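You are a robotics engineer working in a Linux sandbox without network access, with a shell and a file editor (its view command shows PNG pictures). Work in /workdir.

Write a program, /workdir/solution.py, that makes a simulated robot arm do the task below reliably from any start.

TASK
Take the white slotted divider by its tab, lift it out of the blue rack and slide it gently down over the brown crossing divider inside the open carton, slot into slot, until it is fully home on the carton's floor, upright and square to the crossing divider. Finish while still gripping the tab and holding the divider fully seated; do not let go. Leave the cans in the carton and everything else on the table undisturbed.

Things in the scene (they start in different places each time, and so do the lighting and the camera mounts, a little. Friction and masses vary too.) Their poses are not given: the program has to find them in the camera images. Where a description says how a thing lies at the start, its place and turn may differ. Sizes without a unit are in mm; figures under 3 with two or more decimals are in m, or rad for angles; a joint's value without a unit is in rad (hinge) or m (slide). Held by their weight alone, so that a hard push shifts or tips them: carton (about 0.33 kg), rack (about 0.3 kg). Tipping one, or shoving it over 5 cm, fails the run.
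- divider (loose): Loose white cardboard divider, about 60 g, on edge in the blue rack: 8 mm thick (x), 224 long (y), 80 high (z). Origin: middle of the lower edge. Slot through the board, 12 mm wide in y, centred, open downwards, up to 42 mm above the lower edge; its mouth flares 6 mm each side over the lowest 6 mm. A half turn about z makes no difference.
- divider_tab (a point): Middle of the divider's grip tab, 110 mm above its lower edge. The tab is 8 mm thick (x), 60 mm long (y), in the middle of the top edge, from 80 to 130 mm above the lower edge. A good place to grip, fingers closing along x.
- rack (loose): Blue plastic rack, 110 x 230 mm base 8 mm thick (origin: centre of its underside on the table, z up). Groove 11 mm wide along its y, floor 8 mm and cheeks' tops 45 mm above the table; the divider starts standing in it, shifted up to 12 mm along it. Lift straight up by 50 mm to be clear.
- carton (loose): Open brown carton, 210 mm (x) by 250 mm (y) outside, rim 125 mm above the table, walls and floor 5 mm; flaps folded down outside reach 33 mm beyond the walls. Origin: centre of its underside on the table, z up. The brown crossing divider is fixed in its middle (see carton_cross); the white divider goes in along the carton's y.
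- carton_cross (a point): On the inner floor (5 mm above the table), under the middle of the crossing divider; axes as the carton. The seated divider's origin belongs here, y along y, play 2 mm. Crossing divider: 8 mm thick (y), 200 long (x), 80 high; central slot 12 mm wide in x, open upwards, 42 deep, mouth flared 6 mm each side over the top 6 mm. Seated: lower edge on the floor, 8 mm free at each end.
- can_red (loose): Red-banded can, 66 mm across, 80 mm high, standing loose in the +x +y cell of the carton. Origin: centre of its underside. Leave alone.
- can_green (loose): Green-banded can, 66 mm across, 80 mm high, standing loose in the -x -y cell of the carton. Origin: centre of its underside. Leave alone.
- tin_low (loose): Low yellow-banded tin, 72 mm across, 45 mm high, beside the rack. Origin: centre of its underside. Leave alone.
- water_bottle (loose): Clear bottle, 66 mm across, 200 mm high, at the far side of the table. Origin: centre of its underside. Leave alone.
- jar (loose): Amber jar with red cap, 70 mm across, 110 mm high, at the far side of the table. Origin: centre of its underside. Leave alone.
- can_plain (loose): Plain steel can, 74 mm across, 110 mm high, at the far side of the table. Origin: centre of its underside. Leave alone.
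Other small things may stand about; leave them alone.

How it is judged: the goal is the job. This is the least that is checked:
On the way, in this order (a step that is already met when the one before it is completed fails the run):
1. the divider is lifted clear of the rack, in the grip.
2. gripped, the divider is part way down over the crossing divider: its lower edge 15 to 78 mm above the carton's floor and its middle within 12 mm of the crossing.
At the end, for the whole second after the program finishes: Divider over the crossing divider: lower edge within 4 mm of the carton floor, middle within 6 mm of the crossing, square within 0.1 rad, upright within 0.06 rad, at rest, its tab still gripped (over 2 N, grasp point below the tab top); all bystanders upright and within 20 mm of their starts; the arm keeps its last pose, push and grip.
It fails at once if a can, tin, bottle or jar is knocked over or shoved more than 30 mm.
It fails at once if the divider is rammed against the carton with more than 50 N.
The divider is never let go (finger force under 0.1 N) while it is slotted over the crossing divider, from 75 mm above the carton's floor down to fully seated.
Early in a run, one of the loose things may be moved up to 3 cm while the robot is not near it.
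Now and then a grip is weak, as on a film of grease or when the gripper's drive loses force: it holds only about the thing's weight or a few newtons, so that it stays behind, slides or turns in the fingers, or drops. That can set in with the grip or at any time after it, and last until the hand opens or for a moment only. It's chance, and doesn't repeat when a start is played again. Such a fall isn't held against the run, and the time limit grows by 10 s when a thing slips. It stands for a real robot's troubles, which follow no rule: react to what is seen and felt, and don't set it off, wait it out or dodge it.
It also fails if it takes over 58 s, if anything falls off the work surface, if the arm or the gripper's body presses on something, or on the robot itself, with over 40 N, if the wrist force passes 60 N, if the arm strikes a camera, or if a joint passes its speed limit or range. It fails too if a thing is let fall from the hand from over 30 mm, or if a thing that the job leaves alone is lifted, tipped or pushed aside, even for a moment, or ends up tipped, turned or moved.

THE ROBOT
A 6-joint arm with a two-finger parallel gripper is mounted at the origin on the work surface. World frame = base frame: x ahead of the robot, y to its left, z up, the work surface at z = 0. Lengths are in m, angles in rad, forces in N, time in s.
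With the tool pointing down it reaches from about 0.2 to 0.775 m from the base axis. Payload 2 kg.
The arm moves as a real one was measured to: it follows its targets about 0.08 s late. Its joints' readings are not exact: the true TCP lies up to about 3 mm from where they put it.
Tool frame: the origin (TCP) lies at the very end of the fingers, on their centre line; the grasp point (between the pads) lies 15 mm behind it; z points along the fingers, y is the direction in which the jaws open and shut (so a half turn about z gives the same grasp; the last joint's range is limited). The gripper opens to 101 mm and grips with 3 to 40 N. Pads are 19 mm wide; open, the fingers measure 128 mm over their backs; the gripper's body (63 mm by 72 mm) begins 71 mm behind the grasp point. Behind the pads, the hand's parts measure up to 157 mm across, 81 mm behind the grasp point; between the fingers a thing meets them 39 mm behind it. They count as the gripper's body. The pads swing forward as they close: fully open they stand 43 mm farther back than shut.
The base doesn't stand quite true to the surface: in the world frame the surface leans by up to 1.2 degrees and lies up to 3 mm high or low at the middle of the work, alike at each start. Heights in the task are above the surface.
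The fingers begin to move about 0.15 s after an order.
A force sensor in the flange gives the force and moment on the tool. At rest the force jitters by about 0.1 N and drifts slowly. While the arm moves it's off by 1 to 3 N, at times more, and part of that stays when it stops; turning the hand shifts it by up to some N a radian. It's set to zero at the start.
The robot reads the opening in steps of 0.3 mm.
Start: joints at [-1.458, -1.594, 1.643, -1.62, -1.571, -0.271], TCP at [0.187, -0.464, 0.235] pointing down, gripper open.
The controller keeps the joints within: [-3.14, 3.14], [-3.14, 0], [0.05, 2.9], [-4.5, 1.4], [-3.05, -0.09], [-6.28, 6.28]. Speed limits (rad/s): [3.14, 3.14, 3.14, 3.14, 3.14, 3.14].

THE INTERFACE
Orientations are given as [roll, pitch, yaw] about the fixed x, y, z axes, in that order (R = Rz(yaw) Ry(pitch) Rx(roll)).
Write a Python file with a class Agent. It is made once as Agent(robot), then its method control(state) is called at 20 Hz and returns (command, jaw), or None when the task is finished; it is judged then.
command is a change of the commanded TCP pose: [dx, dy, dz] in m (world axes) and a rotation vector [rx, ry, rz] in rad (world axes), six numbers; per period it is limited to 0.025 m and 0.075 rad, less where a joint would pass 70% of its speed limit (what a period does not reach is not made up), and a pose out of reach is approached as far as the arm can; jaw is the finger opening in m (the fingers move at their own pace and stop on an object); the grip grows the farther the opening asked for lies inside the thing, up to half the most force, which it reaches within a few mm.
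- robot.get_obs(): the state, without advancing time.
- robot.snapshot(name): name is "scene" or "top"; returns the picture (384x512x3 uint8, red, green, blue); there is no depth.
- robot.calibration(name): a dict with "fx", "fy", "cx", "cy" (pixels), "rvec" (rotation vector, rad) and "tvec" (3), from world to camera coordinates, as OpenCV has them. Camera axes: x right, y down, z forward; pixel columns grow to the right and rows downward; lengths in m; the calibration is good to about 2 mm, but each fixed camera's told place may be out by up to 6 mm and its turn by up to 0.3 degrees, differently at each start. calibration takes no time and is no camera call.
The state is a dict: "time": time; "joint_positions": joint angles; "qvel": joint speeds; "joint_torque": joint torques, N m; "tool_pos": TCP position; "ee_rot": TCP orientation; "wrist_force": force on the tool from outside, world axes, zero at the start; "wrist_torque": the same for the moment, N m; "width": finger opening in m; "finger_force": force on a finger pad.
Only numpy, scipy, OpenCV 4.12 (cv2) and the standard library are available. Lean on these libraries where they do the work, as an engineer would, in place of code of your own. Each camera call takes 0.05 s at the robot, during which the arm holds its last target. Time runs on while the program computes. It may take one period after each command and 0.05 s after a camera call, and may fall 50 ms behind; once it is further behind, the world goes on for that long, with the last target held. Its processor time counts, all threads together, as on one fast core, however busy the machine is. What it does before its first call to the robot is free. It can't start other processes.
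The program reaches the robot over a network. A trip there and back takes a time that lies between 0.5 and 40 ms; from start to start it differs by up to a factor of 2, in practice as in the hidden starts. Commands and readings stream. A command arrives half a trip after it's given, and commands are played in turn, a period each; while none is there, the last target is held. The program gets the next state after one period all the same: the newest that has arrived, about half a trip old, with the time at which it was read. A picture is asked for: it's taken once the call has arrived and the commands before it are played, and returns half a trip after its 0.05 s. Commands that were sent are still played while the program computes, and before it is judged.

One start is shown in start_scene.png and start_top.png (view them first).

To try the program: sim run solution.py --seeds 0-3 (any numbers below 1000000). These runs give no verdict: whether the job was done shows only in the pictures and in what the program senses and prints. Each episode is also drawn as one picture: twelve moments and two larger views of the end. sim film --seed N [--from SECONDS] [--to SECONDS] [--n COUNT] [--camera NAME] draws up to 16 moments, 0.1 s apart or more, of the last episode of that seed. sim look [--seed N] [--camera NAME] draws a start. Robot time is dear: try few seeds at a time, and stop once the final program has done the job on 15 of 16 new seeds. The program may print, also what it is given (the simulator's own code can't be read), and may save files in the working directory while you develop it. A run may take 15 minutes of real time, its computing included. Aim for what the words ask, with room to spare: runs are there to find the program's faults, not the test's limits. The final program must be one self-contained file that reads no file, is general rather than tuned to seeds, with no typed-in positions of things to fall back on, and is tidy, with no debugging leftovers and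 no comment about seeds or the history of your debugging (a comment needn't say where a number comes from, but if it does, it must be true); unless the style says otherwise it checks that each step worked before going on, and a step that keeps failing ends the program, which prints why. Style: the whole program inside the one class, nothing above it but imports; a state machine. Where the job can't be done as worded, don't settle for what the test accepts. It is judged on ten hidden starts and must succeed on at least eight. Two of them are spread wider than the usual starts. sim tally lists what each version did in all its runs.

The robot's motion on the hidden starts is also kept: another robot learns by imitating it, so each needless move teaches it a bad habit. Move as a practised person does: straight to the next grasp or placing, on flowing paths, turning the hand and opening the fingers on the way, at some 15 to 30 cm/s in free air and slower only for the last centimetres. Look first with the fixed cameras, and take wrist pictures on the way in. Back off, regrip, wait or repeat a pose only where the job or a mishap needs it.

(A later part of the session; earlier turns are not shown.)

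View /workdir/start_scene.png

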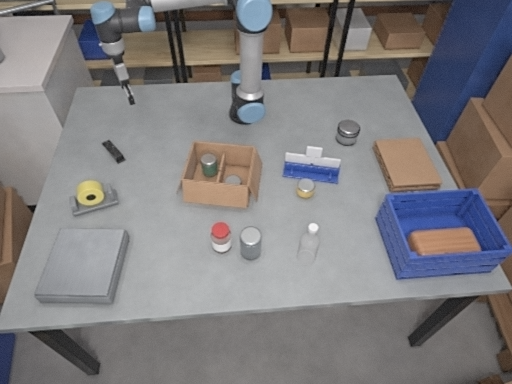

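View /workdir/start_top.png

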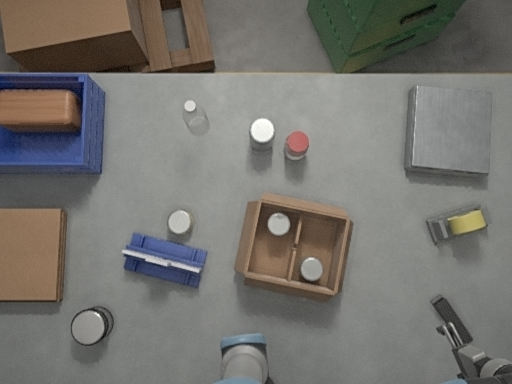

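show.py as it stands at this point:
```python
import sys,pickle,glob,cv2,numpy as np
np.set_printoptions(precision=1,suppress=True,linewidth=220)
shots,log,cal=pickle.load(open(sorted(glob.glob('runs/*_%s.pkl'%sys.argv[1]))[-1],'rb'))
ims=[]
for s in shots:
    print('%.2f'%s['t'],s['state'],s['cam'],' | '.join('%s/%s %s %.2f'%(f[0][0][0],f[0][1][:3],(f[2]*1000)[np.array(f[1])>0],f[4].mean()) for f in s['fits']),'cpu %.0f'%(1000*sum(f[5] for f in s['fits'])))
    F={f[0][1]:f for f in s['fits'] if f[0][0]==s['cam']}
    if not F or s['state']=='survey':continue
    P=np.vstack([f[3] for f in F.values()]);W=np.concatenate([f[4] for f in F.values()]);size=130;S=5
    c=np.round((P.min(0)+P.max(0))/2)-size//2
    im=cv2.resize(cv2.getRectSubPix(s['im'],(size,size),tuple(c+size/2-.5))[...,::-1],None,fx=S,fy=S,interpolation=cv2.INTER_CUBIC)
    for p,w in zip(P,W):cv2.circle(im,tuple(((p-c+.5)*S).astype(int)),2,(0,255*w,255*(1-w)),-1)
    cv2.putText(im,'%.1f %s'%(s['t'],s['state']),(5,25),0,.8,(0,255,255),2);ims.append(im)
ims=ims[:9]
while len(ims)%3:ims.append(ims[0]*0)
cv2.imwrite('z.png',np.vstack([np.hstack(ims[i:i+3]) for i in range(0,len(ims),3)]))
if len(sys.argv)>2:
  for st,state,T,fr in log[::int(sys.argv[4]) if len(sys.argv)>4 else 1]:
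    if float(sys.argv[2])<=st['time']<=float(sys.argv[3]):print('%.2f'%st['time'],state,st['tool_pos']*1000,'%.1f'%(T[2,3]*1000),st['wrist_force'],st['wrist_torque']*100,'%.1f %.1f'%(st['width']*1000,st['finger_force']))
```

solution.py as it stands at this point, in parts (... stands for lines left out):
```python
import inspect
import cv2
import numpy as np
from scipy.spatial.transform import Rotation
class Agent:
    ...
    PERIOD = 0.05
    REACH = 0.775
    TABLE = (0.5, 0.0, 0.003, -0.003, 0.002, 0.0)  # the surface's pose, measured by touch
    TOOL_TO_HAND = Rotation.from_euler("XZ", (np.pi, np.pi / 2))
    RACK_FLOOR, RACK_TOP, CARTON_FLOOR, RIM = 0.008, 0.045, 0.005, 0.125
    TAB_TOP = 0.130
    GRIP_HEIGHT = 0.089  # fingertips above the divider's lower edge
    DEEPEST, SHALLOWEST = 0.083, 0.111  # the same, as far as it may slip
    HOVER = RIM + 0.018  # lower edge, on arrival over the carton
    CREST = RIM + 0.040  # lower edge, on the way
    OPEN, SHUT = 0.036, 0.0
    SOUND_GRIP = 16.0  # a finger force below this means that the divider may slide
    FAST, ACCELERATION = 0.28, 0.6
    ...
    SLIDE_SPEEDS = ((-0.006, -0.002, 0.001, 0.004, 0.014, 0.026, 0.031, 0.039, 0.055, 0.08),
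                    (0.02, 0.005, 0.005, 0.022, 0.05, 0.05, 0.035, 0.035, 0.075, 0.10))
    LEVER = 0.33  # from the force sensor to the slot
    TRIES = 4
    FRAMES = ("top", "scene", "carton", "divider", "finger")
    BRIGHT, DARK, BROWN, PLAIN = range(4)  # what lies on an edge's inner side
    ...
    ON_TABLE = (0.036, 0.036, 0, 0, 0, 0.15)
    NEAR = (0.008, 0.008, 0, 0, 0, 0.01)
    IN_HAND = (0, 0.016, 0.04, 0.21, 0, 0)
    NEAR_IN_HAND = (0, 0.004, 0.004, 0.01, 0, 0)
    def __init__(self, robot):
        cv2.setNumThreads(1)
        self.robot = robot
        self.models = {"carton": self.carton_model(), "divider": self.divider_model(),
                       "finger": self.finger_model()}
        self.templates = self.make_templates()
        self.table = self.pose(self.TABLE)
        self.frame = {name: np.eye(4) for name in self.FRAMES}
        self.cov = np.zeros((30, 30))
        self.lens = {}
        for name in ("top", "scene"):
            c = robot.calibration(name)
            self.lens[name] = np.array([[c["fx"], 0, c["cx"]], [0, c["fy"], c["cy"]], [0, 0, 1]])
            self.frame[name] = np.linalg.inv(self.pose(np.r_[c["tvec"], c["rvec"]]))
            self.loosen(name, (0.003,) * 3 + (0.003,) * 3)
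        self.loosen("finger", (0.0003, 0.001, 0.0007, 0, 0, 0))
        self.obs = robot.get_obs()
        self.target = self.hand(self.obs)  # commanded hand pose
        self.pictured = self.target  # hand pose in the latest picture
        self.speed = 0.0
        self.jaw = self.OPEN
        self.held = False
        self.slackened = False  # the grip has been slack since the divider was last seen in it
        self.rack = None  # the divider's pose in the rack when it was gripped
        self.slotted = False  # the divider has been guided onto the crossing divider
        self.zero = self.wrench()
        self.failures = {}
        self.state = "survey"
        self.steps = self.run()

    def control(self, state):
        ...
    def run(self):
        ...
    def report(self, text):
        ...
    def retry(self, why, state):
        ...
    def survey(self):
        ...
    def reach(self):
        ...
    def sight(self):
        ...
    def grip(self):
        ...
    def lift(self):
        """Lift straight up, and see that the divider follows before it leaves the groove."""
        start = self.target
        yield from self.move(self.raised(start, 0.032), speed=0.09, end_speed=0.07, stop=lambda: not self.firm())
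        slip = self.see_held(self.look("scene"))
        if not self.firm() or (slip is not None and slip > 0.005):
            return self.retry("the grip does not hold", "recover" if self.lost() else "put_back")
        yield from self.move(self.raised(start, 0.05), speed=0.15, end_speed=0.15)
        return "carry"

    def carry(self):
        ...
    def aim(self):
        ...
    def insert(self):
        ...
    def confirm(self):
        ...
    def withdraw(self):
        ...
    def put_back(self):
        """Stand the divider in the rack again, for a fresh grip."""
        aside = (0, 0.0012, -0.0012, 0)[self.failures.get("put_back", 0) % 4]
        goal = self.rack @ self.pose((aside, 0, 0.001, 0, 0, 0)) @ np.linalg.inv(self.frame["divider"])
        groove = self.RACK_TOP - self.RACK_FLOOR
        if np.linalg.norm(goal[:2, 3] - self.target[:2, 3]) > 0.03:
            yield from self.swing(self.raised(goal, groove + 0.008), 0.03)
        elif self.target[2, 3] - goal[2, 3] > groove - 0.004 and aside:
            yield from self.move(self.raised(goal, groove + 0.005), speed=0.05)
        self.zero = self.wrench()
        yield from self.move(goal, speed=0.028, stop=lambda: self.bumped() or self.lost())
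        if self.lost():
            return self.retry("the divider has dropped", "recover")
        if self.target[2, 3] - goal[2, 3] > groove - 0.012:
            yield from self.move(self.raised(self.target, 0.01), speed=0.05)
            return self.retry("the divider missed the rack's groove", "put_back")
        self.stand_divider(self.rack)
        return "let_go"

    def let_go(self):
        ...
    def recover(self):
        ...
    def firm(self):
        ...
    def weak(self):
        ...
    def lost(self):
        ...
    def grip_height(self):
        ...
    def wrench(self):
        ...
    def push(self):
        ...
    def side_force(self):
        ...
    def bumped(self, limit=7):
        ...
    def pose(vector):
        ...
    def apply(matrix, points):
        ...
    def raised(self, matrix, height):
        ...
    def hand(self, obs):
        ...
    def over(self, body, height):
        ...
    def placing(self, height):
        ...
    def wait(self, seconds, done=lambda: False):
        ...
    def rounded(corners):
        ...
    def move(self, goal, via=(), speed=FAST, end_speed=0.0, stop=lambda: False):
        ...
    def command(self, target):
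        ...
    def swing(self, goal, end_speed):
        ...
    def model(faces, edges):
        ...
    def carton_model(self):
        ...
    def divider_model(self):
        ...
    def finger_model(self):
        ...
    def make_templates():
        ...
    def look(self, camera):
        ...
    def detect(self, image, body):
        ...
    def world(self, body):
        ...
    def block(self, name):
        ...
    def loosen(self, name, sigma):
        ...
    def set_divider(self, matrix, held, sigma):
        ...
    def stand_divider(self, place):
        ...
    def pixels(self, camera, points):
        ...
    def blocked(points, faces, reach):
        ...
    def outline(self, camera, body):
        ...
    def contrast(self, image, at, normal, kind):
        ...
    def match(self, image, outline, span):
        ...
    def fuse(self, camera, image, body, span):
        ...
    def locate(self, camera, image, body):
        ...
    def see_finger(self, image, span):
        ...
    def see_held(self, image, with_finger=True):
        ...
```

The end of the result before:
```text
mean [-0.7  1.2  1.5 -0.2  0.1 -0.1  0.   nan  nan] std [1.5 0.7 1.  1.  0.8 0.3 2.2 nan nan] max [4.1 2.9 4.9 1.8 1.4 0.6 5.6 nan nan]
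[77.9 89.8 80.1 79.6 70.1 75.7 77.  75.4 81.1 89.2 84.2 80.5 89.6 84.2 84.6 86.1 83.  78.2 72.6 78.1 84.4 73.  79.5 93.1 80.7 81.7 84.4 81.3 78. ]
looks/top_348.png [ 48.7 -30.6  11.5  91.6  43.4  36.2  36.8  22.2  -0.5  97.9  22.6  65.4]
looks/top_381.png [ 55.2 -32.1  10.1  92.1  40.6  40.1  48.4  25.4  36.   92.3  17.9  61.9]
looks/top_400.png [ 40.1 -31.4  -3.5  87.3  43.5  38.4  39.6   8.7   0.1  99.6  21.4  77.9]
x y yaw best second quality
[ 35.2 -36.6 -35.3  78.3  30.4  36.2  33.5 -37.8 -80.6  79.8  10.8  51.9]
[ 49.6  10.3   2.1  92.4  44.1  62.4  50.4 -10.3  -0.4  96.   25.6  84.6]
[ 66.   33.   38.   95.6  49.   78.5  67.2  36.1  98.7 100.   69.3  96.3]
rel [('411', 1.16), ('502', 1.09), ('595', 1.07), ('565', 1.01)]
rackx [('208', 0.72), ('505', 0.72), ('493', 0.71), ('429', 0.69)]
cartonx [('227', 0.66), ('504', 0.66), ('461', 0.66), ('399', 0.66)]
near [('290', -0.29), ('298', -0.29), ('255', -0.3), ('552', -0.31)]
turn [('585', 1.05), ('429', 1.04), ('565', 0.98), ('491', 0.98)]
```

```bash
cd /workdir; cat solution.py devtail.py > dev.py; for s in 411 505 290 348 429 504; do sim run dev.py --seeds $s > o.txt; grep -v -e drawn -e "1 run" -e printed o.txt; python3 show.py $(grep ' log ' o.txt | awk '{print $2}') | tail -n +3 | cut -c1-230; done; sim tally | tail -2
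```

```text
seed 411: ran (11.85 s, 0.13 s of it while the program computed)
  peaks (forces smoothed over 0.04 s; joint_speed as a share of its limit): {'wrist_N': 7.55, 'joint_speed': 0.32}
     10.6 s confirm: seated: [0.2 0.4 0.6] mm and 0.001 rad from home, push 7.5 N, grip 19.4 N
    log 24980
3.59 sight scene s/fin [0.9 9.2] 0.85 | s/div [-0.5  0.9 -1.9] 0.71 | s/div [-0.5  0.9 -1.9] 0.71 cpu 8
4.54 grip scene s/car [-0.2  0.1 -0.1] 0.51 | s/car [-0.2  0.1 -0.1] 0.51 cpu 19
5.29 lift scene s/fin [-0.   0.3] 0.69 | s/div [-1.2  1.4  5.7] 0.50 | s/div [-1.2  1.4  5.7] 0.50 | s/div [-0.1  1.4  5.3] 0.49 cpu 8
7.85 aim scene s/fin [ 1.3 -3.1] 0.83 | s/div [ 2.5  0.7 -2.4] 0.67 | s/div [ 2.5  0.7 -2.4] 0.67 | s/div [-0.2  0.7 -2.7] 0.67 | s/car [ 0.7  1.  -7.9] 0.47 | s/car [ 0.7  1.  -7.9] 0.47 cpu 24
10.50 confirm scene s/div [ 0.   0.3 -3. ] 0.62 | s/div [ 0.   0.3 -3. ] 0.62 | s/div [ 0.1  0.3 -2.5] 0.61 cpu 8
seed 505: ran (11.44 s, 0.12 s of it while the program computed)
  peaks (forces smoothed over 0.04 s; joint_speed as a share of its limit): {'wrist_N': 9.01, 'joint_speed': 0.4}
     10.1 s confirm: seated: [ 0.4  0.4 -0.9] mm and 0.002 rad from home, push 8.7 N, grip 18.8 N
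    log 26219
3.43 sight scene s/fin [-1.   2.2] 0.85 | s/div [0.1 0.2 0.1] 0.83 | s/div [0.1 0.2 0.1] 0.83 cpu 7
4.38 grip scene s/car [-0.4 -0.2  0.2] 0.48 | s/car [-0.4 -0.2  0.2] 0.48 cpu 15
5.13 lift scene s/fin [0.8 0.1] 0.89 | s/div [-0.1 -0.2 -1.1] 0.73 | s/div [-0.1 -0.2 -1.1] 0.73 | s/div [-0.  -0.2 -1.1] 0.73 cpu 8
7.14 aim scene s/fin [-0.5  1.5] 0.77 | s/div [-3.1 -1.6 -5.5] 0.71 | s/div [-3.1 -1.6 -5.5] 0.71 | s/div [ 0.  -1.6 -5.3] 0.71 | s/car [ 0.  -0.7  3.5] 0.55 | s/car [ 0.  -0.7  3.5] 0.55 cpu 33
10.09 confirm scene s/div [ 0.9 -0.2  7. ] 0.68 | s/div [ 0.9 -0.2  7.4] 0.68 | s/div [ 0.  -0.2  7.3] 0.68 cpu 10
seed 290: ran (10.05 s, 0.13 s of it while the program computed)
  peaks (forces smoothed over 0.04 s; joint_speed as a share of its limit): {'wrist_N': 6.6, 'joint_speed': 0.47}
      8.8 s confirm: seated: [ 0.3  1.6 -0.8] mm and 0.002 rad from home, push 6.8 N, grip 18.0 N
    log 27272
2.29 sight scene s/fin [-6.7 -0.9] 0.87 | s/div [ 0.6  0.1 -4.4] 0.58 | s/div [ 0.6  0.1 -4.4] 0.58 cpu 8
3.24 grip scene s/car [-0.2 -0.2 -0.7] 0.53 | s/car [-0.2 -0.2 -0.7] 0.53 cpu 20
3.99 lift scene s/fin [-0.1  1.2] 0.87 | s/div [-0.  -2.3  0.9] 0.58 | s/div [-0.  -2.3  0.9] 0.58 | s/div [ 0.  -2.3  0.9] 0.58 cpu 14
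5.74 aim scene s/fin [-0.9 -2.8] 0.91 | s/div [ 1.1  0.5 -0.5] 0.78 | s/div [ 1.1  0.5 -0.5] 0.78 | s/div [-0.   0.5 -0.6] 0.78 | s/car [ 0.3  2.2 -9. ] 0.40 | s/car [ 0.3  2.2 -9. ] 0.40 cpu 28
8.70 confirm scene s/div [1.8 0.1 5.5] 0.71 | s/div [1.8 0.1 5.5] 0.71 | s/div [0.1 0.1 5.8] 0.72 cpu 8
seed 348: ran (11.75 s, 0.13 s of it while the program computed)
  peaks (forces smoothed over 0.04 s; joint_speed as a share of its limit): {'wrist_N': 7.73, 'joint_speed': 0.39}
     10.4 s confirm: seated: [0.3 1.1 0.2] mm and 0.001 rad from home, push 7.7 N, grip 18.4 N
    log 28573
3.29 sight scene s/fin [0.1 2.4] 0.76 | s/div [-0.3  0.6  0.5] 0.74 | s/div [-0.3  0.6  0.5] 0.74 cpu 8
4.24 grip scene s/car [ 0.2 -0.1 -4.4] 0.51 | s/car [ 0.2 -0.1 -4.4] 0.51 cpu 19
4.99 lift scene s/fin [ 1.3 -2. ] 0.72 | s/div [ 0.2 -2.9 -1.3] 0.67 | s/div [ 0.2 -2.9 -1.3] 0.67 | s/div [ 0.  -2.9 -1.3] 0.67 cpu 11
7.64 aim scene s/fin [-1.5 -0.5] 0.86 | s/div [1.  0.7 0. ] 0.72 | s/div [1.  0.7 0. ] 0.72 | s/div [-0.   0.8 -0.1] 0.72 | s/car [  2.6   0.6 -20.4] 0.42 | s/car [ 1.4  0.8 -9.6] 0.43 cpu 23
10.40 confirm scene s/div [1.1 0.1 2.1] 0.66 | s/div [1.1 0.1 2.1] 0.66 | s/div [0.1 0.1 2.5] 0.66 cpu 12
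seed 429: ran (11.2 s, 0.13 s of it while the program computed)
  peaks (forces smoothed over 0.04 s; joint_speed as a share of its limit): {'wrist_N': 10.32, 'joint_speed': 0.48}
      9.9 s confirm: seated: [ 0.4  1.7 -0.3] mm and 0.001 rad from home, push 10.3 N, grip 18.6 N
    log 29875
3.29 sight scene s/fin [-0.7  1.6] 0.84 | s/div [ 0.   0.4 -0.7] 0.77 | s/div [ 0.   0.4 -0.7] 0.77 cpu 10
4.24 grip scene s/car [-0.3 -0.4 -2. ] 0.53 | s/car [-0.3 -0.4 -2. ] 0.53 cpu 23
4.99 lift scene s/fin [2.1 0.9] 0.90 | s/div [-0.2 -0.1  2.2] 0.74 | s/div [-0.2 -0.1  2.2] 0.74 | s/div [-0.  -0.1  2.4] 0.74 cpu 11
7.00 aim scene s/fin [ 1.4 -0.1] 0.75 | s/div [-1.6 -0.7  0.3] 0.61 | s/div [-1.6 -0.7  0.3] 0.61 | s/div [-0.1 -0.7  0.2] 0.61 | s/car [-1.4 -0.1 -4.7] 0.54 | s/car [-1.4 -0.1 -4.7] 0.54 cpu 23
9.85 confirm scene s/div [ 2.1 -0.   6. ] 0.69 | s/div [ 2.1 -0.   6. ] 0.69 | s/div [ 0.1 -0.   6.1] 0.68 cpu 12
seed 504: ran (10.79 s, 0.13 s of it while the program computed)
  peaks (forces smoothed over 0.04 s; joint_speed as a share of its limit): {'wrist_N': 4.5, 'joint_speed': 0.35}
      9.5 s confirm: seated: [0.1 0.5 0.4] mm and 0.001 rad from home, push 4.3 N, grip 18.0 N
    log 31176
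2.98 sight scene s/fin [-0.8  4.2] 0.72 | s/div [-0.2 -0.2 -5.7] 0.74 | s/div [-0.2 -0.2 -5.7] 0.74 cpu 8
3.94 grip scene s/car [ 0.4  0.1 -5.9] 0.54 | s/car [ 0.4  0.1 -5.9] 0.54 cpu 20
4.69 lift scene s/fin [1.2 0.3] 0.96 | s/div [-0.9  0.4 -4.1] 0.68 | s/div [-0.9  0.4 -4.1] 0.68 | s/div [ 0.   0.4 -3.8] 0.68 cpu 11
6.74 aim scene s/fin [ 1.7 -0.2] 0.93 | s/div [ 0.1 -0.8  2.8] 0.71 | s/div [ 0.1 -0.8  2.8] 0.71 | s/div [ 0.  -0.8  2.9] 0.71 | s/car [-1.9  0.4  0.2] 0.51 | s/car [-1.9  0.4  0.2] 0.51 cpu 31
9.44 confirm scene s/div [ 0.4  0.5 -0.4] 0.63 | s/div [ 0.4  0.5 -0.4] 0.63 | s/div [ 0.1  0.4 -0.3] 0.64 cpu 7
version 14, dev.py: 6 runs, on seeds 290,348,411,429,504-505; peak wrist force 10 N, highest fall 0 mm, largest shift of a thing to be left alone 1 mm
The program as it stands hasn't run.
```

```bash
cd /workdir; python3 - <<'E'
s=open('solution.py').read()
def rep(a,b):
    global s
    assert a in s,a
    s=s.replace(a,b)
rep('''        yield from self.move(self.raised(start, 0.032), speed=0.09, end_speed=0.07, stop=lambda: not self.firm())
''','''        risen = yield from self.move(self.raised(start, 0.032), speed=0.09, end_speed=0.07,
                                     stop=lambda: self.bumped(10) or not self.firm())
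''')
rep('''        if not self.firm() or (slip is not None and slip > 0.005):
            return self.retry("the grip does not hold",''','''        if not (risen and self.firm()) or (slip is not None and slip > 0.005):
            return self.retry("the divider does not follow the hand",''')
rep("self.cov = np.zeros((30, 30))","self.cov = np.zeros((6 * len(self.FRAMES),) * 2)")
rep("(0.003,) * 3 + (0.003,) * 3","(0.003,) * 6")
rep('''        aside = (0, 0.0012, -0.0012, 0)[self.failures.get("put_back", 0) % 4]''','''        aside = (0, 0.0012, -0.0012)[self.failures.get("put_back", 0) % 3]  # after a miss of the groove''')
open('solution.py','w').write(s)
E
sed -n '300,$p' solution.py; awk 'length>120' solution.py; sim run solution.py --seeds 1000-1007 | grep -v -e drawn -e printed
```

```text

    def push(self):
        return (self.wrench() - self.zero)[2]

    def side_force(self):
        """Level force on the divider, from the wrist moment, which is far steadier than the force."""
        return np.cross((0, 0, 1), (self.wrench() - self.zero)[3:]) / self.LEVER

    def bumped(self, limit=7):
        return np.linalg.norm((self.wrench() - self.zero)[:3]) > limit

    # ---------------------------------------------------------------- motion

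    @staticmethod
    def pose(vector):
        matrix = np.eye(4)
        matrix[:3, :3] = cv2.Rodrigues(np.array(vector[3:], float))[0]
        matrix[:3, 3] = vector[:3]
        return matrix

    @staticmethod
    def apply(matrix, points):
        return points @ matrix[:3, :3].T + matrix[:3, 3]

    def raised(self, matrix, height):
        return self.pose((*(height * self.table[:3, 2]), 0, 0, 0)) @ matrix

    def hand(self, obs):
        turn = Rotation.from_euler("xyz", obs["ee_rot"]) * self.TOOL_TO_HAND
        return self.pose(np.r_[obs["tool_pos"], turn.as_rotvec()])

    def over(self, body, height):
        return self.raised(self.world(body), height)

    def placing(self, height):
        """The hand pose that holds the divider on the carton's axis, its lower edge at this height."""
        return self.over("carton", height) @ np.linalg.inv(self.frame["divider"])

    def wait(self, seconds, done=lambda: False):
        self.speed = 0.0
        for _ in range(round(seconds / self.PERIOD)):
            if done():
                return
            yield np.zeros(6)

    @staticmethod
    def rounded(corners):
        """Points along a polyline whose corners are rounded off."""
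        path = [corners[:1]]
        share = np.linspace(0, 1, 20)[:, None]
        for index in range(1, len(corners) - 1):
            corner, ends = corners[index], []
            for other in (index - 1, index + 1):
                leg = corners[other] - corner
                most = 1.0 if other in (0, len(corners) - 1) else 0.5
                ends.append(corner + leg * min(most, 0.08 / (np.linalg.norm(leg) + 1e-9)))
            path.append((1 - share) ** 2 * ends[0] + 2 * share * (1 - share) * corner + share**2 * ends[1])
        return np.vstack(path + [corners[-1:]])

    def move(self, goal, via=(), speed=FAST, end_speed=0.0, stop=lambda: False):
        """Take the hand to a pose, turning it on the way. False if `stop` cut the move short."""
        start = self.target
        path = self.rounded(np.array([matrix[:3, 3] for matrix in (start, *via, goal)]))
        distance = np.r_[0, np.cumsum(np.linalg.norm(np.diff(path, axis=0), axis=1))]
        turn = Rotation.from_matrix(goal[:3, :3] @ start[:3, :3].T).as_rotvec()
        length = max(distance[-1], 0.3 * np.linalg.norm(turn), 1e-6)
        along = np.linspace(0, length, 200)
        speeds = np.minimum(speed, np.sqrt(np.minimum(self.speed**2 + 2 * self.ACCELERATION * along,
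                                                      end_speed**2 + 2 * self.ACCELERATION * along[::-1])))
        times = np.r_[0, np.cumsum(2 * along[1] / (speeds[1:] + speeds[:-1]))]
        periods = max(1, round(times[-1] / self.PERIOD))
        for share in np.interp(np.linspace(0, times[-1], periods + 1)[1:], times, along / length):
            if stop():
                self.speed = 0.0
                return False
            target = self.pose((0, 0, 0, *(turn * share**2 * (3 - 2 * share)))) @ start
            target[:3, 3] = [np.interp(share * distance[-1], distance, column) for column in path.T]
            yield self.command(target)
        self.speed = speeds[-1]
        return True

    def command(self, target):
        step = target[:3, 3] - self.target[:3, 3]
        turn = Rotation.from_matrix(target[:3, :3] @ self.target[:3, :3].T).as_rotvec()
        self.target = target
        return np.r_[step, turn]

    def swing(self, goal, end_speed):
        """Carry the divider up, across and down to a hand pose."""
        crest = self.placing(self.CREST)[2, 3]
        self.zero = self.wrench()
        via = [self.raised(end, max(crest - end[2, 3], 0)) for end in (self.target, goal)]
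        return (yield from self.move(goal, via, end_speed=end_speed, stop=lambda: self.lost() or self.bumped(12)))

    # ---------------------------------------------------------------- models (sizes in mm)

    @staticmethod
    def model(faces, edges):
        """faces: three corners of a parallelogram each. edges: start, end, inner side, kind, spacing."""
        rows = []
        for start, end, inward, kind, spacing in edges:
            along = np.subtract(end, start)
            count = round(np.linalg.norm(along) / spacing)
            rows += [(start + along * (i + 0.5) / count, along, inward, kind) for i in range(count)]
        points, along, inward, kind = (np.array(column, float) for column in zip(*rows))
        along, inward = (v / np.linalg.norm(v, axis=1, keepdims=True) for v in (along, inward))
        return {"faces": np.array(faces, float).reshape(-1, 3, 3) / 1000, "points": points / 1000,
                "along": along, "inward": inward, "kind": kind}

    def carton_model(self):
        faces, edges = [((-105, -125, 0), (105, -125, 0), (-105, 125, 0))], []
        up = np.array((0, 0, 1))
        for out, reach, half in (((1, 0, 0), 105, 125), ((-1, 0, 0), 105, 125),
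                                 ((0, 1, 0), 125, 105), ((0, -1, 0), 125, 105)):
            out = np.array(out)
            side = np.cross(up, out)
            rim = out * reach + up * 125
            lip, hem = rim - 5 * out, rim + 33.5 * out - 87 * up
            wall, flap, part = side * half, side * (half - 2), side * (half - 10)
            faces += [(rim - wall, rim + wall, out * reach - wall), (rim - flap, rim + flap, hem - flap)]
            edges += [(lip - part, lip + part, out, self.BRIGHT, 10),
                      (rim - part, rim + part, -out, self.BROWN, 12),
                      (hem - part, hem + part, rim - hem, self.BROWN, 20),
                      (rim - flap, hem - flap, side, self.BROWN, 18),
                      (rim + flap, hem + flap, -side, self.BROWN, 18)]
        edges += [((14 * x, 4 * y, 85), (95 * x, 4 * y, 85), (0, -y, 0), self.BRIGHT, 10)
                  for x in (-1, 1) for y in (-1, 1)]
        return self.model(faces, edges)

    def divider_model(self):
        faces, edges = [], []
        for y in (-1, 1):
            for x in (-4, 4):
                faces += [((x, 6 * y, 0), (x, 112 * y, 0), (x, 6 * y, 80)),
                          ((x, 0, 42), (x, 30 * y, 42), (x, 0, 130))]
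                edges += [((x, 34 * y, 80), (x, 108 * y, 80), (-x, 0, 0), self.BRIGHT, 8),
                          ((x, 10 * y, 130), (x, 28 * y, 130), (-x, 0, 0), self.BRIGHT, 8),
                          ((x, 112 * y, 4), (x, 112 * y, 74), (0, -y, 0), self.PLAIN, 7),
                          ((x, 30 * y, 88), (x, 30 * y, 124), (0, -y, 0), self.PLAIN, 7),
                          ((x, 16 * y, 0), (x, 108 * y, 0), (0, 0, 1), self.PLAIN, 15)]
            edges += [((-2, 112 * y, 80), (2, 112 * y, 80), (0, -y, 0), self.BRIGHT, 1.3),
                      ((-2, 30 * y, 130), (2, 30 * y, 130), (0, -y, 0), self.BRIGHT, 2)]
        return self.model(faces, edges)

    def finger_model(self):
        """The tip of the finger on the scene camera's side, from the end of its pad."""
        faces, edges = [], [((9.5, -7, 0), (9.5, 7, 0), (0, 0, 1), self.DARK, 2)]
        for y in (-9.5, 9.5):
            faces.append(((1, y, 0), (9.5, y, 0), (1, y, 30)))
            edges += [((x, y, 2), (x, y, 18), (np.sign(5 - x), -np.sign(y), 0), self.DARK, 4) for x in (1, 9.5)]
            edges.append(((2.5, y, 0), (8, y, 0), (0, 0, 1), self.DARK, 2))
        faces.append(((9.5, -9.5, 0), (9.5, 9.5, 0), (9.5, -9.5, 30)))
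        return self.model(faces, edges)

    @staticmethod
    def make_templates():
        """Plan views of the carton and of the rack in 8 mm cells, every 5 degrees."""
        u, v = np.meshgrid(*[np.arange(-29, 30) * 8.0] * 2)
        templates = {"carton": [], "divider": []}
        for yaw in np.radians(np.arange(-90, 90, 5)):
            x, y = u * np.cos(yaw) + v * np.sin(yaw), v * np.cos(yaw) - u * np.sin(yaw)
            off_carton, off_rack = np.maximum(abs(x) - 125, abs(y) - 145), np.maximum(abs(x) - 55, abs(y) - 115)
            cans = (np.hypot(x - 52, y - 62) < 28) | (np.hypot(x + 52, y + 62) < 28)
            parts = {"carton": [((off_carton < 0) & ~cans, 1), (cans, -0.4),
                                ((off_carton > 13) & (off_carton < 35), -0.6)],
                     "divider": [((off_rack < 0) & (abs(x) > 15), 1),
                                 ((off_rack > 5) & (off_rack < 35), -1.5)]}
            for body, masks in parts.items():
                templates[body].append((yaw, np.float32(sum(weight * mask / mask.sum() for mask, weight in masks))))
        return templates

    # ---------------------------------------------------------------- vision

    def look(self, camera):
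        """Take a picture, as lightness and warmth of colour, and note where the hand was."""
        before = self.robot.get_obs()
        colour = cv2.GaussianBlur(np.float32(self.robot.snapshot(camera)), (3, 3), 0.55)
        self.obs = self.robot.get_obs()
        share = max(0.0, 1 - self.PERIOD / max(self.obs["time"] - before["time"], 1e-3))
        self.pictured = self.hand(before)
        self.pictured[:3, 3] += share * (self.obs["tool_pos"] - before["tool_pos"])
        red, _, blue = cv2.split(colour)
        return cv2.merge([cv2.cvtColor(colour, cv2.COLOR_RGB2GRAY), 300 * (red - blue) / (red + blue + 10)])

    def detect(self, image, body):
        """Rough x, y and yaw on the table of the brown carton, or of the blue rack with the divider."""
        sign, height = (1, 0.08) if body == "carton" else (-1, 0.01)
        plan = np.array([[0.008, 0, -0.46], [0, 0.008, -0.76], [0, 0, height], [0, 0, 1]])
        warp = self.lens["top"] @ (np.linalg.inv(self.frame["top"]) @ self.table)[:3] @ plan
        mask = cv2.warpPerspective(np.float32(sign * image[..., 1] > 25), warp, (112, 190),
                                   flags=cv2.INTER_LINEAR | cv2.WARP_INVERSE_MAP, borderMode=cv2.BORDER_REPLICATE)
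        rows, columns = np.indices(mask.shape)
        x, y = np.tensordot((self.table @ plan)[:2], [columns, rows, np.ones(mask.shape)], 1)
        in_reach = np.uint8(np.hypot(x, y) < self.REACH)
        matches = [(cv2.minMaxLoc(cv2.filter2D(mask, -1, template), in_reach), yaw)
                   for yaw, template in self.templates[body]]
        (_, _, _, cell), yaw = max(matches, key=lambda match: match[0][1])
        return (*(plan @ (*cell, 1))[:2], yaw)

    def world(self, body):
        if body == "finger":
            width = self.obs["width"]
            swing = max(0.0, 0.15 * (width - 0.008))
            return self.pictured @ self.frame[body] @ self.pose((width / 2, 0, swing, 0, 0, 0))
        return (self.pictured if body == "divider" and self.held else self.table) @ self.frame[body]

    def block(self, name):
        start = 6 * self.FRAMES.index(name)
        return slice(start, start + 6)

    def loosen(self, name, sigma):
        self.cov[self.block(name), self.block(name)] += np.diag(np.square(sigma))

    def set_divider(self, matrix, held, sigma):
        """Restart the divider's estimate, in the hand's frame if held, else in the table's."""
        self.frame["divider"], self.held = matrix, held
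        self.slackened &= held
        self.cov[self.block("divider")] = self.cov[:, self.block("divider")] = 0
        self.loosen("divider", sigma)

    def stand_divider(self, place):
        self.set_divider(np.linalg.inv(self.table) @ place, False, (0.002, 0.002, 0.0005, 0.001, 0.001, 0.01))

    def pixels(self, camera, points):
        projected = points @ self.lens[camera].T
        return projected[:, :2] / projected[:, 2:]

    @staticmethod
    def blocked(points, faces, reach):
        """Which sight lines to points in the camera's frame meet a face within `reach` times their length."""
        corner = faces[:, 0]
        basis = np.stack([corner, faces[:, 1] - corner, faces[:, 2] - corner], axis=2)
        w, u, v = (np.linalg.inv(basis) @ points.T).transpose(1, 0, 2)
        return ((w * reach > 1) & (u > 0) & (u < w) & (v > 0) & (v < w)).any(axis=0)

    def outline(self, camera, body):
        """A body's visible edge points: pixels, inward normals, kinds, and how they move with body and camera."""
        model = self.models[body]
        view = np.linalg.inv(self.frame[camera])
        seen = view @ self.world(body)
        local, kind = model["points"], model["kind"]
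        points = self.apply(seen, local)
        at = self.pixels(camera, points)
        along, inward = (self.pixels(camera, self.apply(seen, local + 1e-4 * model[key])) - at
                         for key in ("along", "inward"))
        normal = along[:, ::-1] * (1, -1) / np.linalg.norm(along, axis=1, keepdims=True)
        normal *= np.sign(np.sum(normal * inward, axis=1, keepdims=True))

        faces = np.concatenate([self.apply(view @ self.world(name), self.models[name]["faces"])
                                for name in ("carton", "divider")])
        outside = np.c_[at - 0.8 * normal, np.ones(len(at))] @ np.linalg.inv(self.lens[camera]).T
        keep = ~self.blocked(points, faces, 0.9995) | (body == "finger")
        keep &= (kind != self.BROWN) | ~self.blocked(outside, faces, 10)
        keep &= (kind != self.DARK) | ~self.blocked(outside, self.apply(seen, model["faces"]), 10)
        keep &= (kind != self.PLAIN) | (camera == "scene")
        if body == "divider":  # its lower part is hidden by the rack or the cans
            keep &= self.apply(np.linalg.inv(self.table) @ self.world(body), local)[:, 2] > 0.052

        slope = (self.lens[camera][:2] - at[:, :, None] * (0, 0, 1)) / points[:, 2, None, None]
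        turned = slope @ seen[:3, :3]
        by_body = np.concatenate([turned, np.cross(local[:, None], turned)], axis=2)
        by_camera = -np.concatenate([slope, np.cross(points[:, None], slope)], axis=2)
        at = at - 0.3 * normal * (kind == self.BRIGHT)[:, None]  # blur widens narrow bright faces
        return tuple(column[keep] for column in (at, normal, kind, by_body, by_camera))

    def contrast(self, image, at, normal, kind):
        """Edge strength at the pixels at[edge point, trial]."""
        at, step = np.float32(at), np.float32(0.6 * normal[:, None])
        inner, outer = (cv2.remap(image, np.ascontiguousarray(at + side), None, cv2.INTER_LINEAR) for side in (step, -step))
        light, warm = cv2.split(inner - outer)
        strength = cv2.magnitude(light, 2 * warm)
        bright, dark, brown = (kind == k for k in (self.BRIGHT, self.DARK, self.BROWN))
        strength[bright], strength[dark] = light[bright], -light[dark]
        if dark.any():
            within = cv2.remap(image, np.ascontiguousarray(at + 2.5 * step), None, cv2.INTER_LINEAR)
            strength[dark] *= np.clip((125 - within[dark][..., 0]) / 35, 0, 1)
        strength[brown] *= np.clip(warm[brown] / 4, 0, 1)
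        return np.maximum(strength, 0)

    def match(self, image, outline, span):
        """Lay an outline on the picture: the body's shift, and each edge point's offset and weight."""
        at, normal, kind, by_body, _ = outline
        steps = np.array((0.004,) * 3 + (0.03, 0.03, 0.05))
        counts = np.round(span / steps)
        shifts = np.stack(np.meshgrid(*[np.arange(-n, n + 1) for n in counts]), axis=-1).reshape(-1, 6) * steps
        shifts[:, 1] += 0.1 * shifts[:, 3]  # a held divider turns about its tab
        trials = np.float32(at[:, None]) + (np.float32(by_body) @ np.float32(shifts.T)).transpose(0, 2, 1)
        strength = self.contrast(image, trials, normal, kind)
        shift = shifts[np.argmax(np.mean(strength / (strength + 20), axis=0))]

        free = np.array(span) > 0
        slope = np.einsum("ni,nij->nj", normal, by_body)
        offsets = np.linspace(-1.75, 1.75, 15)
        for scale in (1.0, 0.7, 0.5, 0.5):
            trials = (at + by_body @ shift)[:, None] + offsets[:, None] * normal[:, None]
            profile = self.contrast(image, trials, normal, kind)
            peak = profile.max(axis=1)
            crest = np.maximum(profile - 0.7 * peak[:, None], 0) + 1e-6
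            miss = crest @ offsets / crest.sum(axis=1)
            inside = np.abs(offsets[profile.argmax(axis=1)]) < offsets[-1]
            weight = inside * np.clip((peak - 4) / 16, 0, 1) / (1 + (miss / scale) ** 2)
            gap = slope @ shift + miss
            weighted = slope[:, free].T * weight
            shift[free] += np.linalg.solve(weighted @ slope[:, free] + np.diag(0.2 / steps[free] ** 2), weighted @ miss)
        return shift, gap, weight

    def fuse(self, camera, image, body, span):
        """Kalman update of all poses from one body's edges. False if they are not in the picture."""
        outline = _, normal, _, by_body, by_camera = self.outline(camera, body)
        if len(normal) < 8:
            return False
        _, gap, weight = self.match(image, outline, span)
        if weight.mean() < 0.27:
            return False
        slope = np.zeros((len(gap), len(self.cov)))
        slope[:, self.block(body)] = np.einsum("ni,nij->nj", normal, by_body)
        slope[:, self.block(camera)] = np.einsum("ni,nij->nj", normal, by_camera)
        weighted = slope.T * weight / 0.6**2
        self.cov = np.linalg.solve(np.eye(len(self.cov)) + self.cov @ weighted @ slope, self.cov)
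        change = self.cov @ weighted @ gap
        for name in self.FRAMES:
            self.frame[name] = self.frame[name] @ self.pose(change[self.block(name)])
        return True

    def locate(self, camera, image, body):
        """Find a body that stands on the table, wherever it may have been nudged to."""
        before = self.frame[body]
        shift, _, _ = self.match(image, self.outline(camera, body), self.ON_TABLE)
        if camera == "top" or np.linalg.norm(shift[:2]) + 0.1 * abs(shift[5]) > 0.006:
            self.frame[body] = before @ self.pose(shift)
            self.loosen(body, (0.02, 0.02, 0, 0, 0, 0.1))
        else:
            self.loosen(body, (0.0015, 0.0015, 0, 0, 0, 0.005))
        if self.fuse(camera, image, body, self.NEAR):
            return True
        self.frame[body] = before
        return False

    def see_finger(self, image, span):
        return self.fuse("scene", image, "finger", (span, span, 0, 0, 0, 0))

    def see_held(self, image, with_finger=True):
        """Update the divider's pose in the hand: how far it has slipped, or None if it is not there."""
        if with_finger:
            self.see_finger(image, 0.008)
        before = self.frame["divider"]
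        outline = self.outline("scene", "divider")
        (near, _, near_weight), (far, _, far_weight) = (self.match(image, outline, span)
                                                        for span in (self.NEAR_IN_HAND, self.IN_HAND))
        shift = far if far_weight.mean() > near_weight.mean() + 0.06 else near
        slip = max(0.4 * abs(shift[1]), abs(shift[2]), 0.12 * abs(shift[3]))
        if slip > 0.004 or self.slackened:
            self.set_divider(before @ self.pose(shift), True, (0, 0.01, 0.01, 0.1, 0, 0.002))
        else:
            self.frame["divider"] = before @ self.pose((0, shift[1], 0, 0, 0, 0))
            self.loosen("divider", (0, 0.001 + abs(shift[1]), 0.0002, 0.003, 0, 0))
        if self.fuse("scene", image, "divider", self.NEAR_IN_HAND):
            self.slackened = False
            return slip
        self.frame["divider"] = before
        return None
        inner, outer = (cv2.remap(image, np.ascontiguousarray(at + side), None, cv2.INTER_LINEAR) for side in (step, -step))
seed 1000: ran (12.67 s, 0.15 s of it while the program computed)
  peaks (forces smoothed over 0.04 s; joint_speed as a share of its limit): {'wrist_N': 5.02, 'joint_speed': 0.33}
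     11.4 s confirm: seated: [ 0.1  0.1 -0.5] mm and 0.002 rad from home, push 2.1 N, grip 17.4 N
seed 1001: ran (10.65 s, 0.14 s of it while the program computed)
  peaks (forces smoothed over 0.04 s; joint_speed as a share of its limit): {'wrist_N': 3.33, 'joint_speed': 0.42}
      9.3 s confirm: seated: [-0.3  4.2  0.1] mm and 0.001 rad from home, push 4.1 N, grip 17.9 N
seed 1002: ran (11.66 s, 0.15 s of it while the program computed)
  peaks (forces smoothed over 0.04 s; joint_speed as a share of its limit): {'wrist_N': 6.09, 'joint_speed': 0.42}
     10.4 s confirm: seated: [ 0.3 -1.1 -0.4] mm and 0.001 rad from home, push 7.1 N, grip 18.6 N
seed 1003: ran (9.82 s, 0.15 s of it while the program computed)
  peaks (forces smoothed over 0.04 s; joint_speed as a share of its limit): {'wrist_N': 7.26, 'joint_speed': 0.32}
      8.5 s confirm: seated: [0.  0.8 0. ] mm and 0.001 rad from home, push 7.6 N, grip 18.1 N
seed 1004: ran (10.3 s, 0.13 s of it while the program computed)
  peaks (forces smoothed over 0.04 s; joint_speed as a share of its limit): {'wrist_N': 7.3, 'joint_speed': 0.28}
      9.0 s confirm: seated: [ 0.4  1.3 -0.3] mm and 0.003 rad from home, push 8.2 N, grip 18.2 N
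seed 1005: ran (10.27 s, 0.15 s of it while the program computed)
  peaks (forces smoothed over 0.04 s; joint_speed as a share of its limit): {'wrist_N': 8.43, 'joint_speed': 0.25}
      9.0 s confirm: seated: [ 0.1  0.  -0.2] mm and 0.002 rad from home, push 8.4 N, grip 18.3 N
seed 1006: ran (11.46 s, 0.14 s of it while the program computed)
  peaks (forces smoothed over 0.04 s; joint_speed as a share of its limit): {'wrist_N': 8.8, 'joint_speed': 0.36}
     10.2 s confirm: seated: [0.4 0.6 0. ] mm and 0.002 rad from home, push 8.9 N, grip 18.5 N
seed 1007: ran (11.1 s, 0.13 s of it while the program computed)
  peaks (forces smoothed over 0.04 s; joint_speed as a share of its limit): {'wrist_N': 5.76, 'joint_speed': 0.39}
      9.8 s confirm: seated: [ 0.1  2.1 -0.1] mm and 0.001 rad from home, push 6.0 N, grip 18.0 N
8 run
```

```bash
cd /workdir; sim run solution.py --seeds 1008-1015 | grep -v -e printed | tee o.txt; sim tally | tail -4; python3 - <<'E'
import cv2,glob,numpy as np
ims=[cv2.imread(glob.glob('pics/film_*_%d.png'%s)[0])[675:,600:][110:290,120:460] for s in range(1000,1016)]
cv2.imwrite('z.png',cv2.resize(np.vstack([np.hstack(ims[i:i+4]) for i in range(0,16,4)]),None,fx=1.45,fy=1.45,interpolation=cv2.INTER_CUBIC))
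E
```

View /workdir/z.png

```text
seed 1008: ran (11.57 s, 0.15 s of it while the program computed)
  peaks (forces smoothed over 0.04 s; joint_speed as a share of its limit): {'wrist_N': 9.21, 'joint_speed': 0.47}
     10.3 s confirm: seated: [ 0.1 -0.6 -0.2] mm and 0.001 rad from home, push 9.1 N, grip 18.4 N
seed 1009: ran (10.27 s, 0.16 s of it while the program computed)
  peaks (forces smoothed over 0.04 s; joint_speed as a share of its limit): {'wrist_N': 6.88, 'joint_speed': 0.34}
      9.0 s confirm: seated: [ 0.2  1.7 -0. ] mm and 0.001 rad from home, push 8.1 N, grip 18.2 N
seed 1010: ran (11.5 s, 0.14 s of it while the program computed)
  peaks (forces smoothed over 0.04 s; joint_speed as a share of its limit): {'wrist_N': 5.71, 'joint_speed': 0.39}
     10.2 s confirm: seated: [0.2 0.6 0.6] mm and 0.001 rad from home, push 5.7 N, grip 18.1 N
seed 1011: ran (13.61 s, 0.14 s of it while the program computed)
  peaks (forces smoothed over 0.04 s; joint_speed as a share of its limit): {'wrist_N': 3.7, 'joint_speed': 0.3}
     12.3 s confirm: seated: [ 0.2  1.2 -0.4] mm and 0.002 rad from home, push 1.9 N, grip 11.0 N
seed 1012: ran (11.94 s, 0.13 s of it while the program computed)
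  peaks (forces smoothed over 0.04 s; joint_speed as a share of its limit): {'wrist_N': 3.28, 'joint_speed': 0.42}
     10.6 s confirm: seated: [0.2 0.6 0.8] mm and 0.013 rad from home, push 1.2 N, grip 11.1 N
seed 1013: ran (13.07 s, 0.13 s of it while the program computed)
  peaks (forces smoothed over 0.04 s; joint_speed as a share of its limit): {'wrist_N': 7.0, 'joint_speed': 0.34}
      4.3 s carry: the divider has dropped
     11.8 s confirm: seated: [ 0.2  0.4 -0. ] mm and 0.003 rad from home, push 7.5 N, grip 18.5 N
seed 1014: ran (13.35 s, 0.13 s of it while the program computed)
  peaks (forces smoothed over 0.04 s; joint_speed as a share of its limit): {'wrist_N': 3.51, 'joint_speed': 0.32}
     12.1 s confirm: seated: [-0.   1.3 -0.7] mm and 0.006 rad from home, push 1.9 N, grip 10.8 N
seed 1015: ran (10.96 s, 0.14 s of it while the program computed)
  peaks (forces smoothed over 0.04 s; joint_speed as a share of its limit): {'wrist_N': 6.71, 'joint_speed': 0.25}
      9.7 s confirm: seated: [0.  0.4 0.7] mm and 0.002 rad from home, push 6.7 N, grip 18.7 N
seed 1008 drawn, picture: /workdir/pics/film_93_1008.png
seed 1009 drawn, picture: /workdir/pics/film_93_1009.png
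seed 1010 drawn, picture: /workdir/pics/film_93_1010.png
seed 1011 drawn, picture: /workdir/pics/film_93_1011.png
seed 1012 drawn, picture: /workdir/pics/film_93_1012.png
seed 1013 drawn, picture: /workdir/pics/film_93_1013.png
seed 1014 drawn, picture: /workdir/pics/film_93_1014.png
seed 1015 drawn, picture: /workdir/pics/film_93_1015.png
8 run
version 12, solution.py: 16 runs, on seeds 100-115; peak wrist force 51 N, highest fall 0 mm, largest shift of a thing to be left alone 2 mm
version 13, dev.py: 4 runs, on seeds 110,228,246,272; peak wrist force 14 N, highest fall 0 mm, largest shift of a thing to be left alone 1 mm
version 14, dev.py: 6 runs, on seeds 290,348,411,429,504-505; peak wrist force 10 N, highest fall 0 mm, largest shift of a thing to be left alone 1 mm
version 15, solution.py as it stands: 16 runs, on seeds 1000-1015; peak wrist force 9 N, highest fall 12 mm, largest shift of a thing to be left alone 1 mm
```

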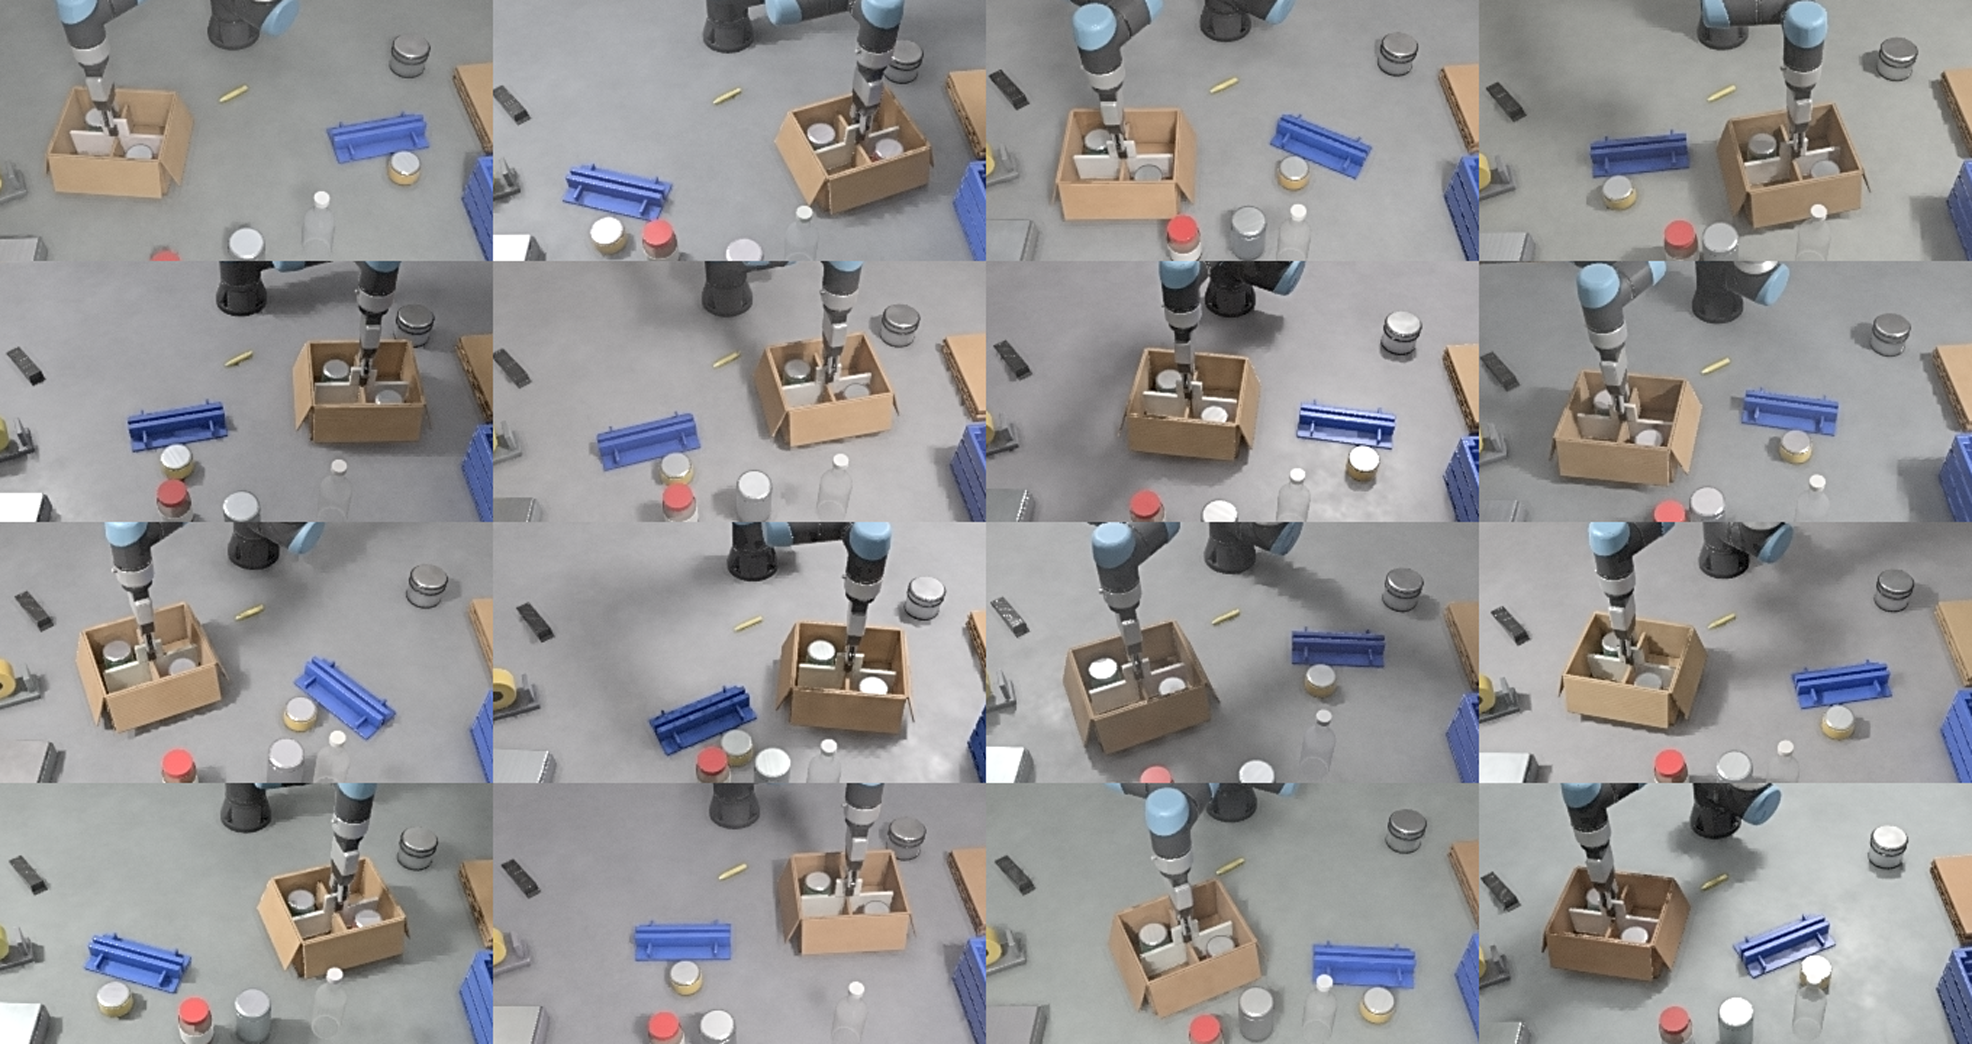

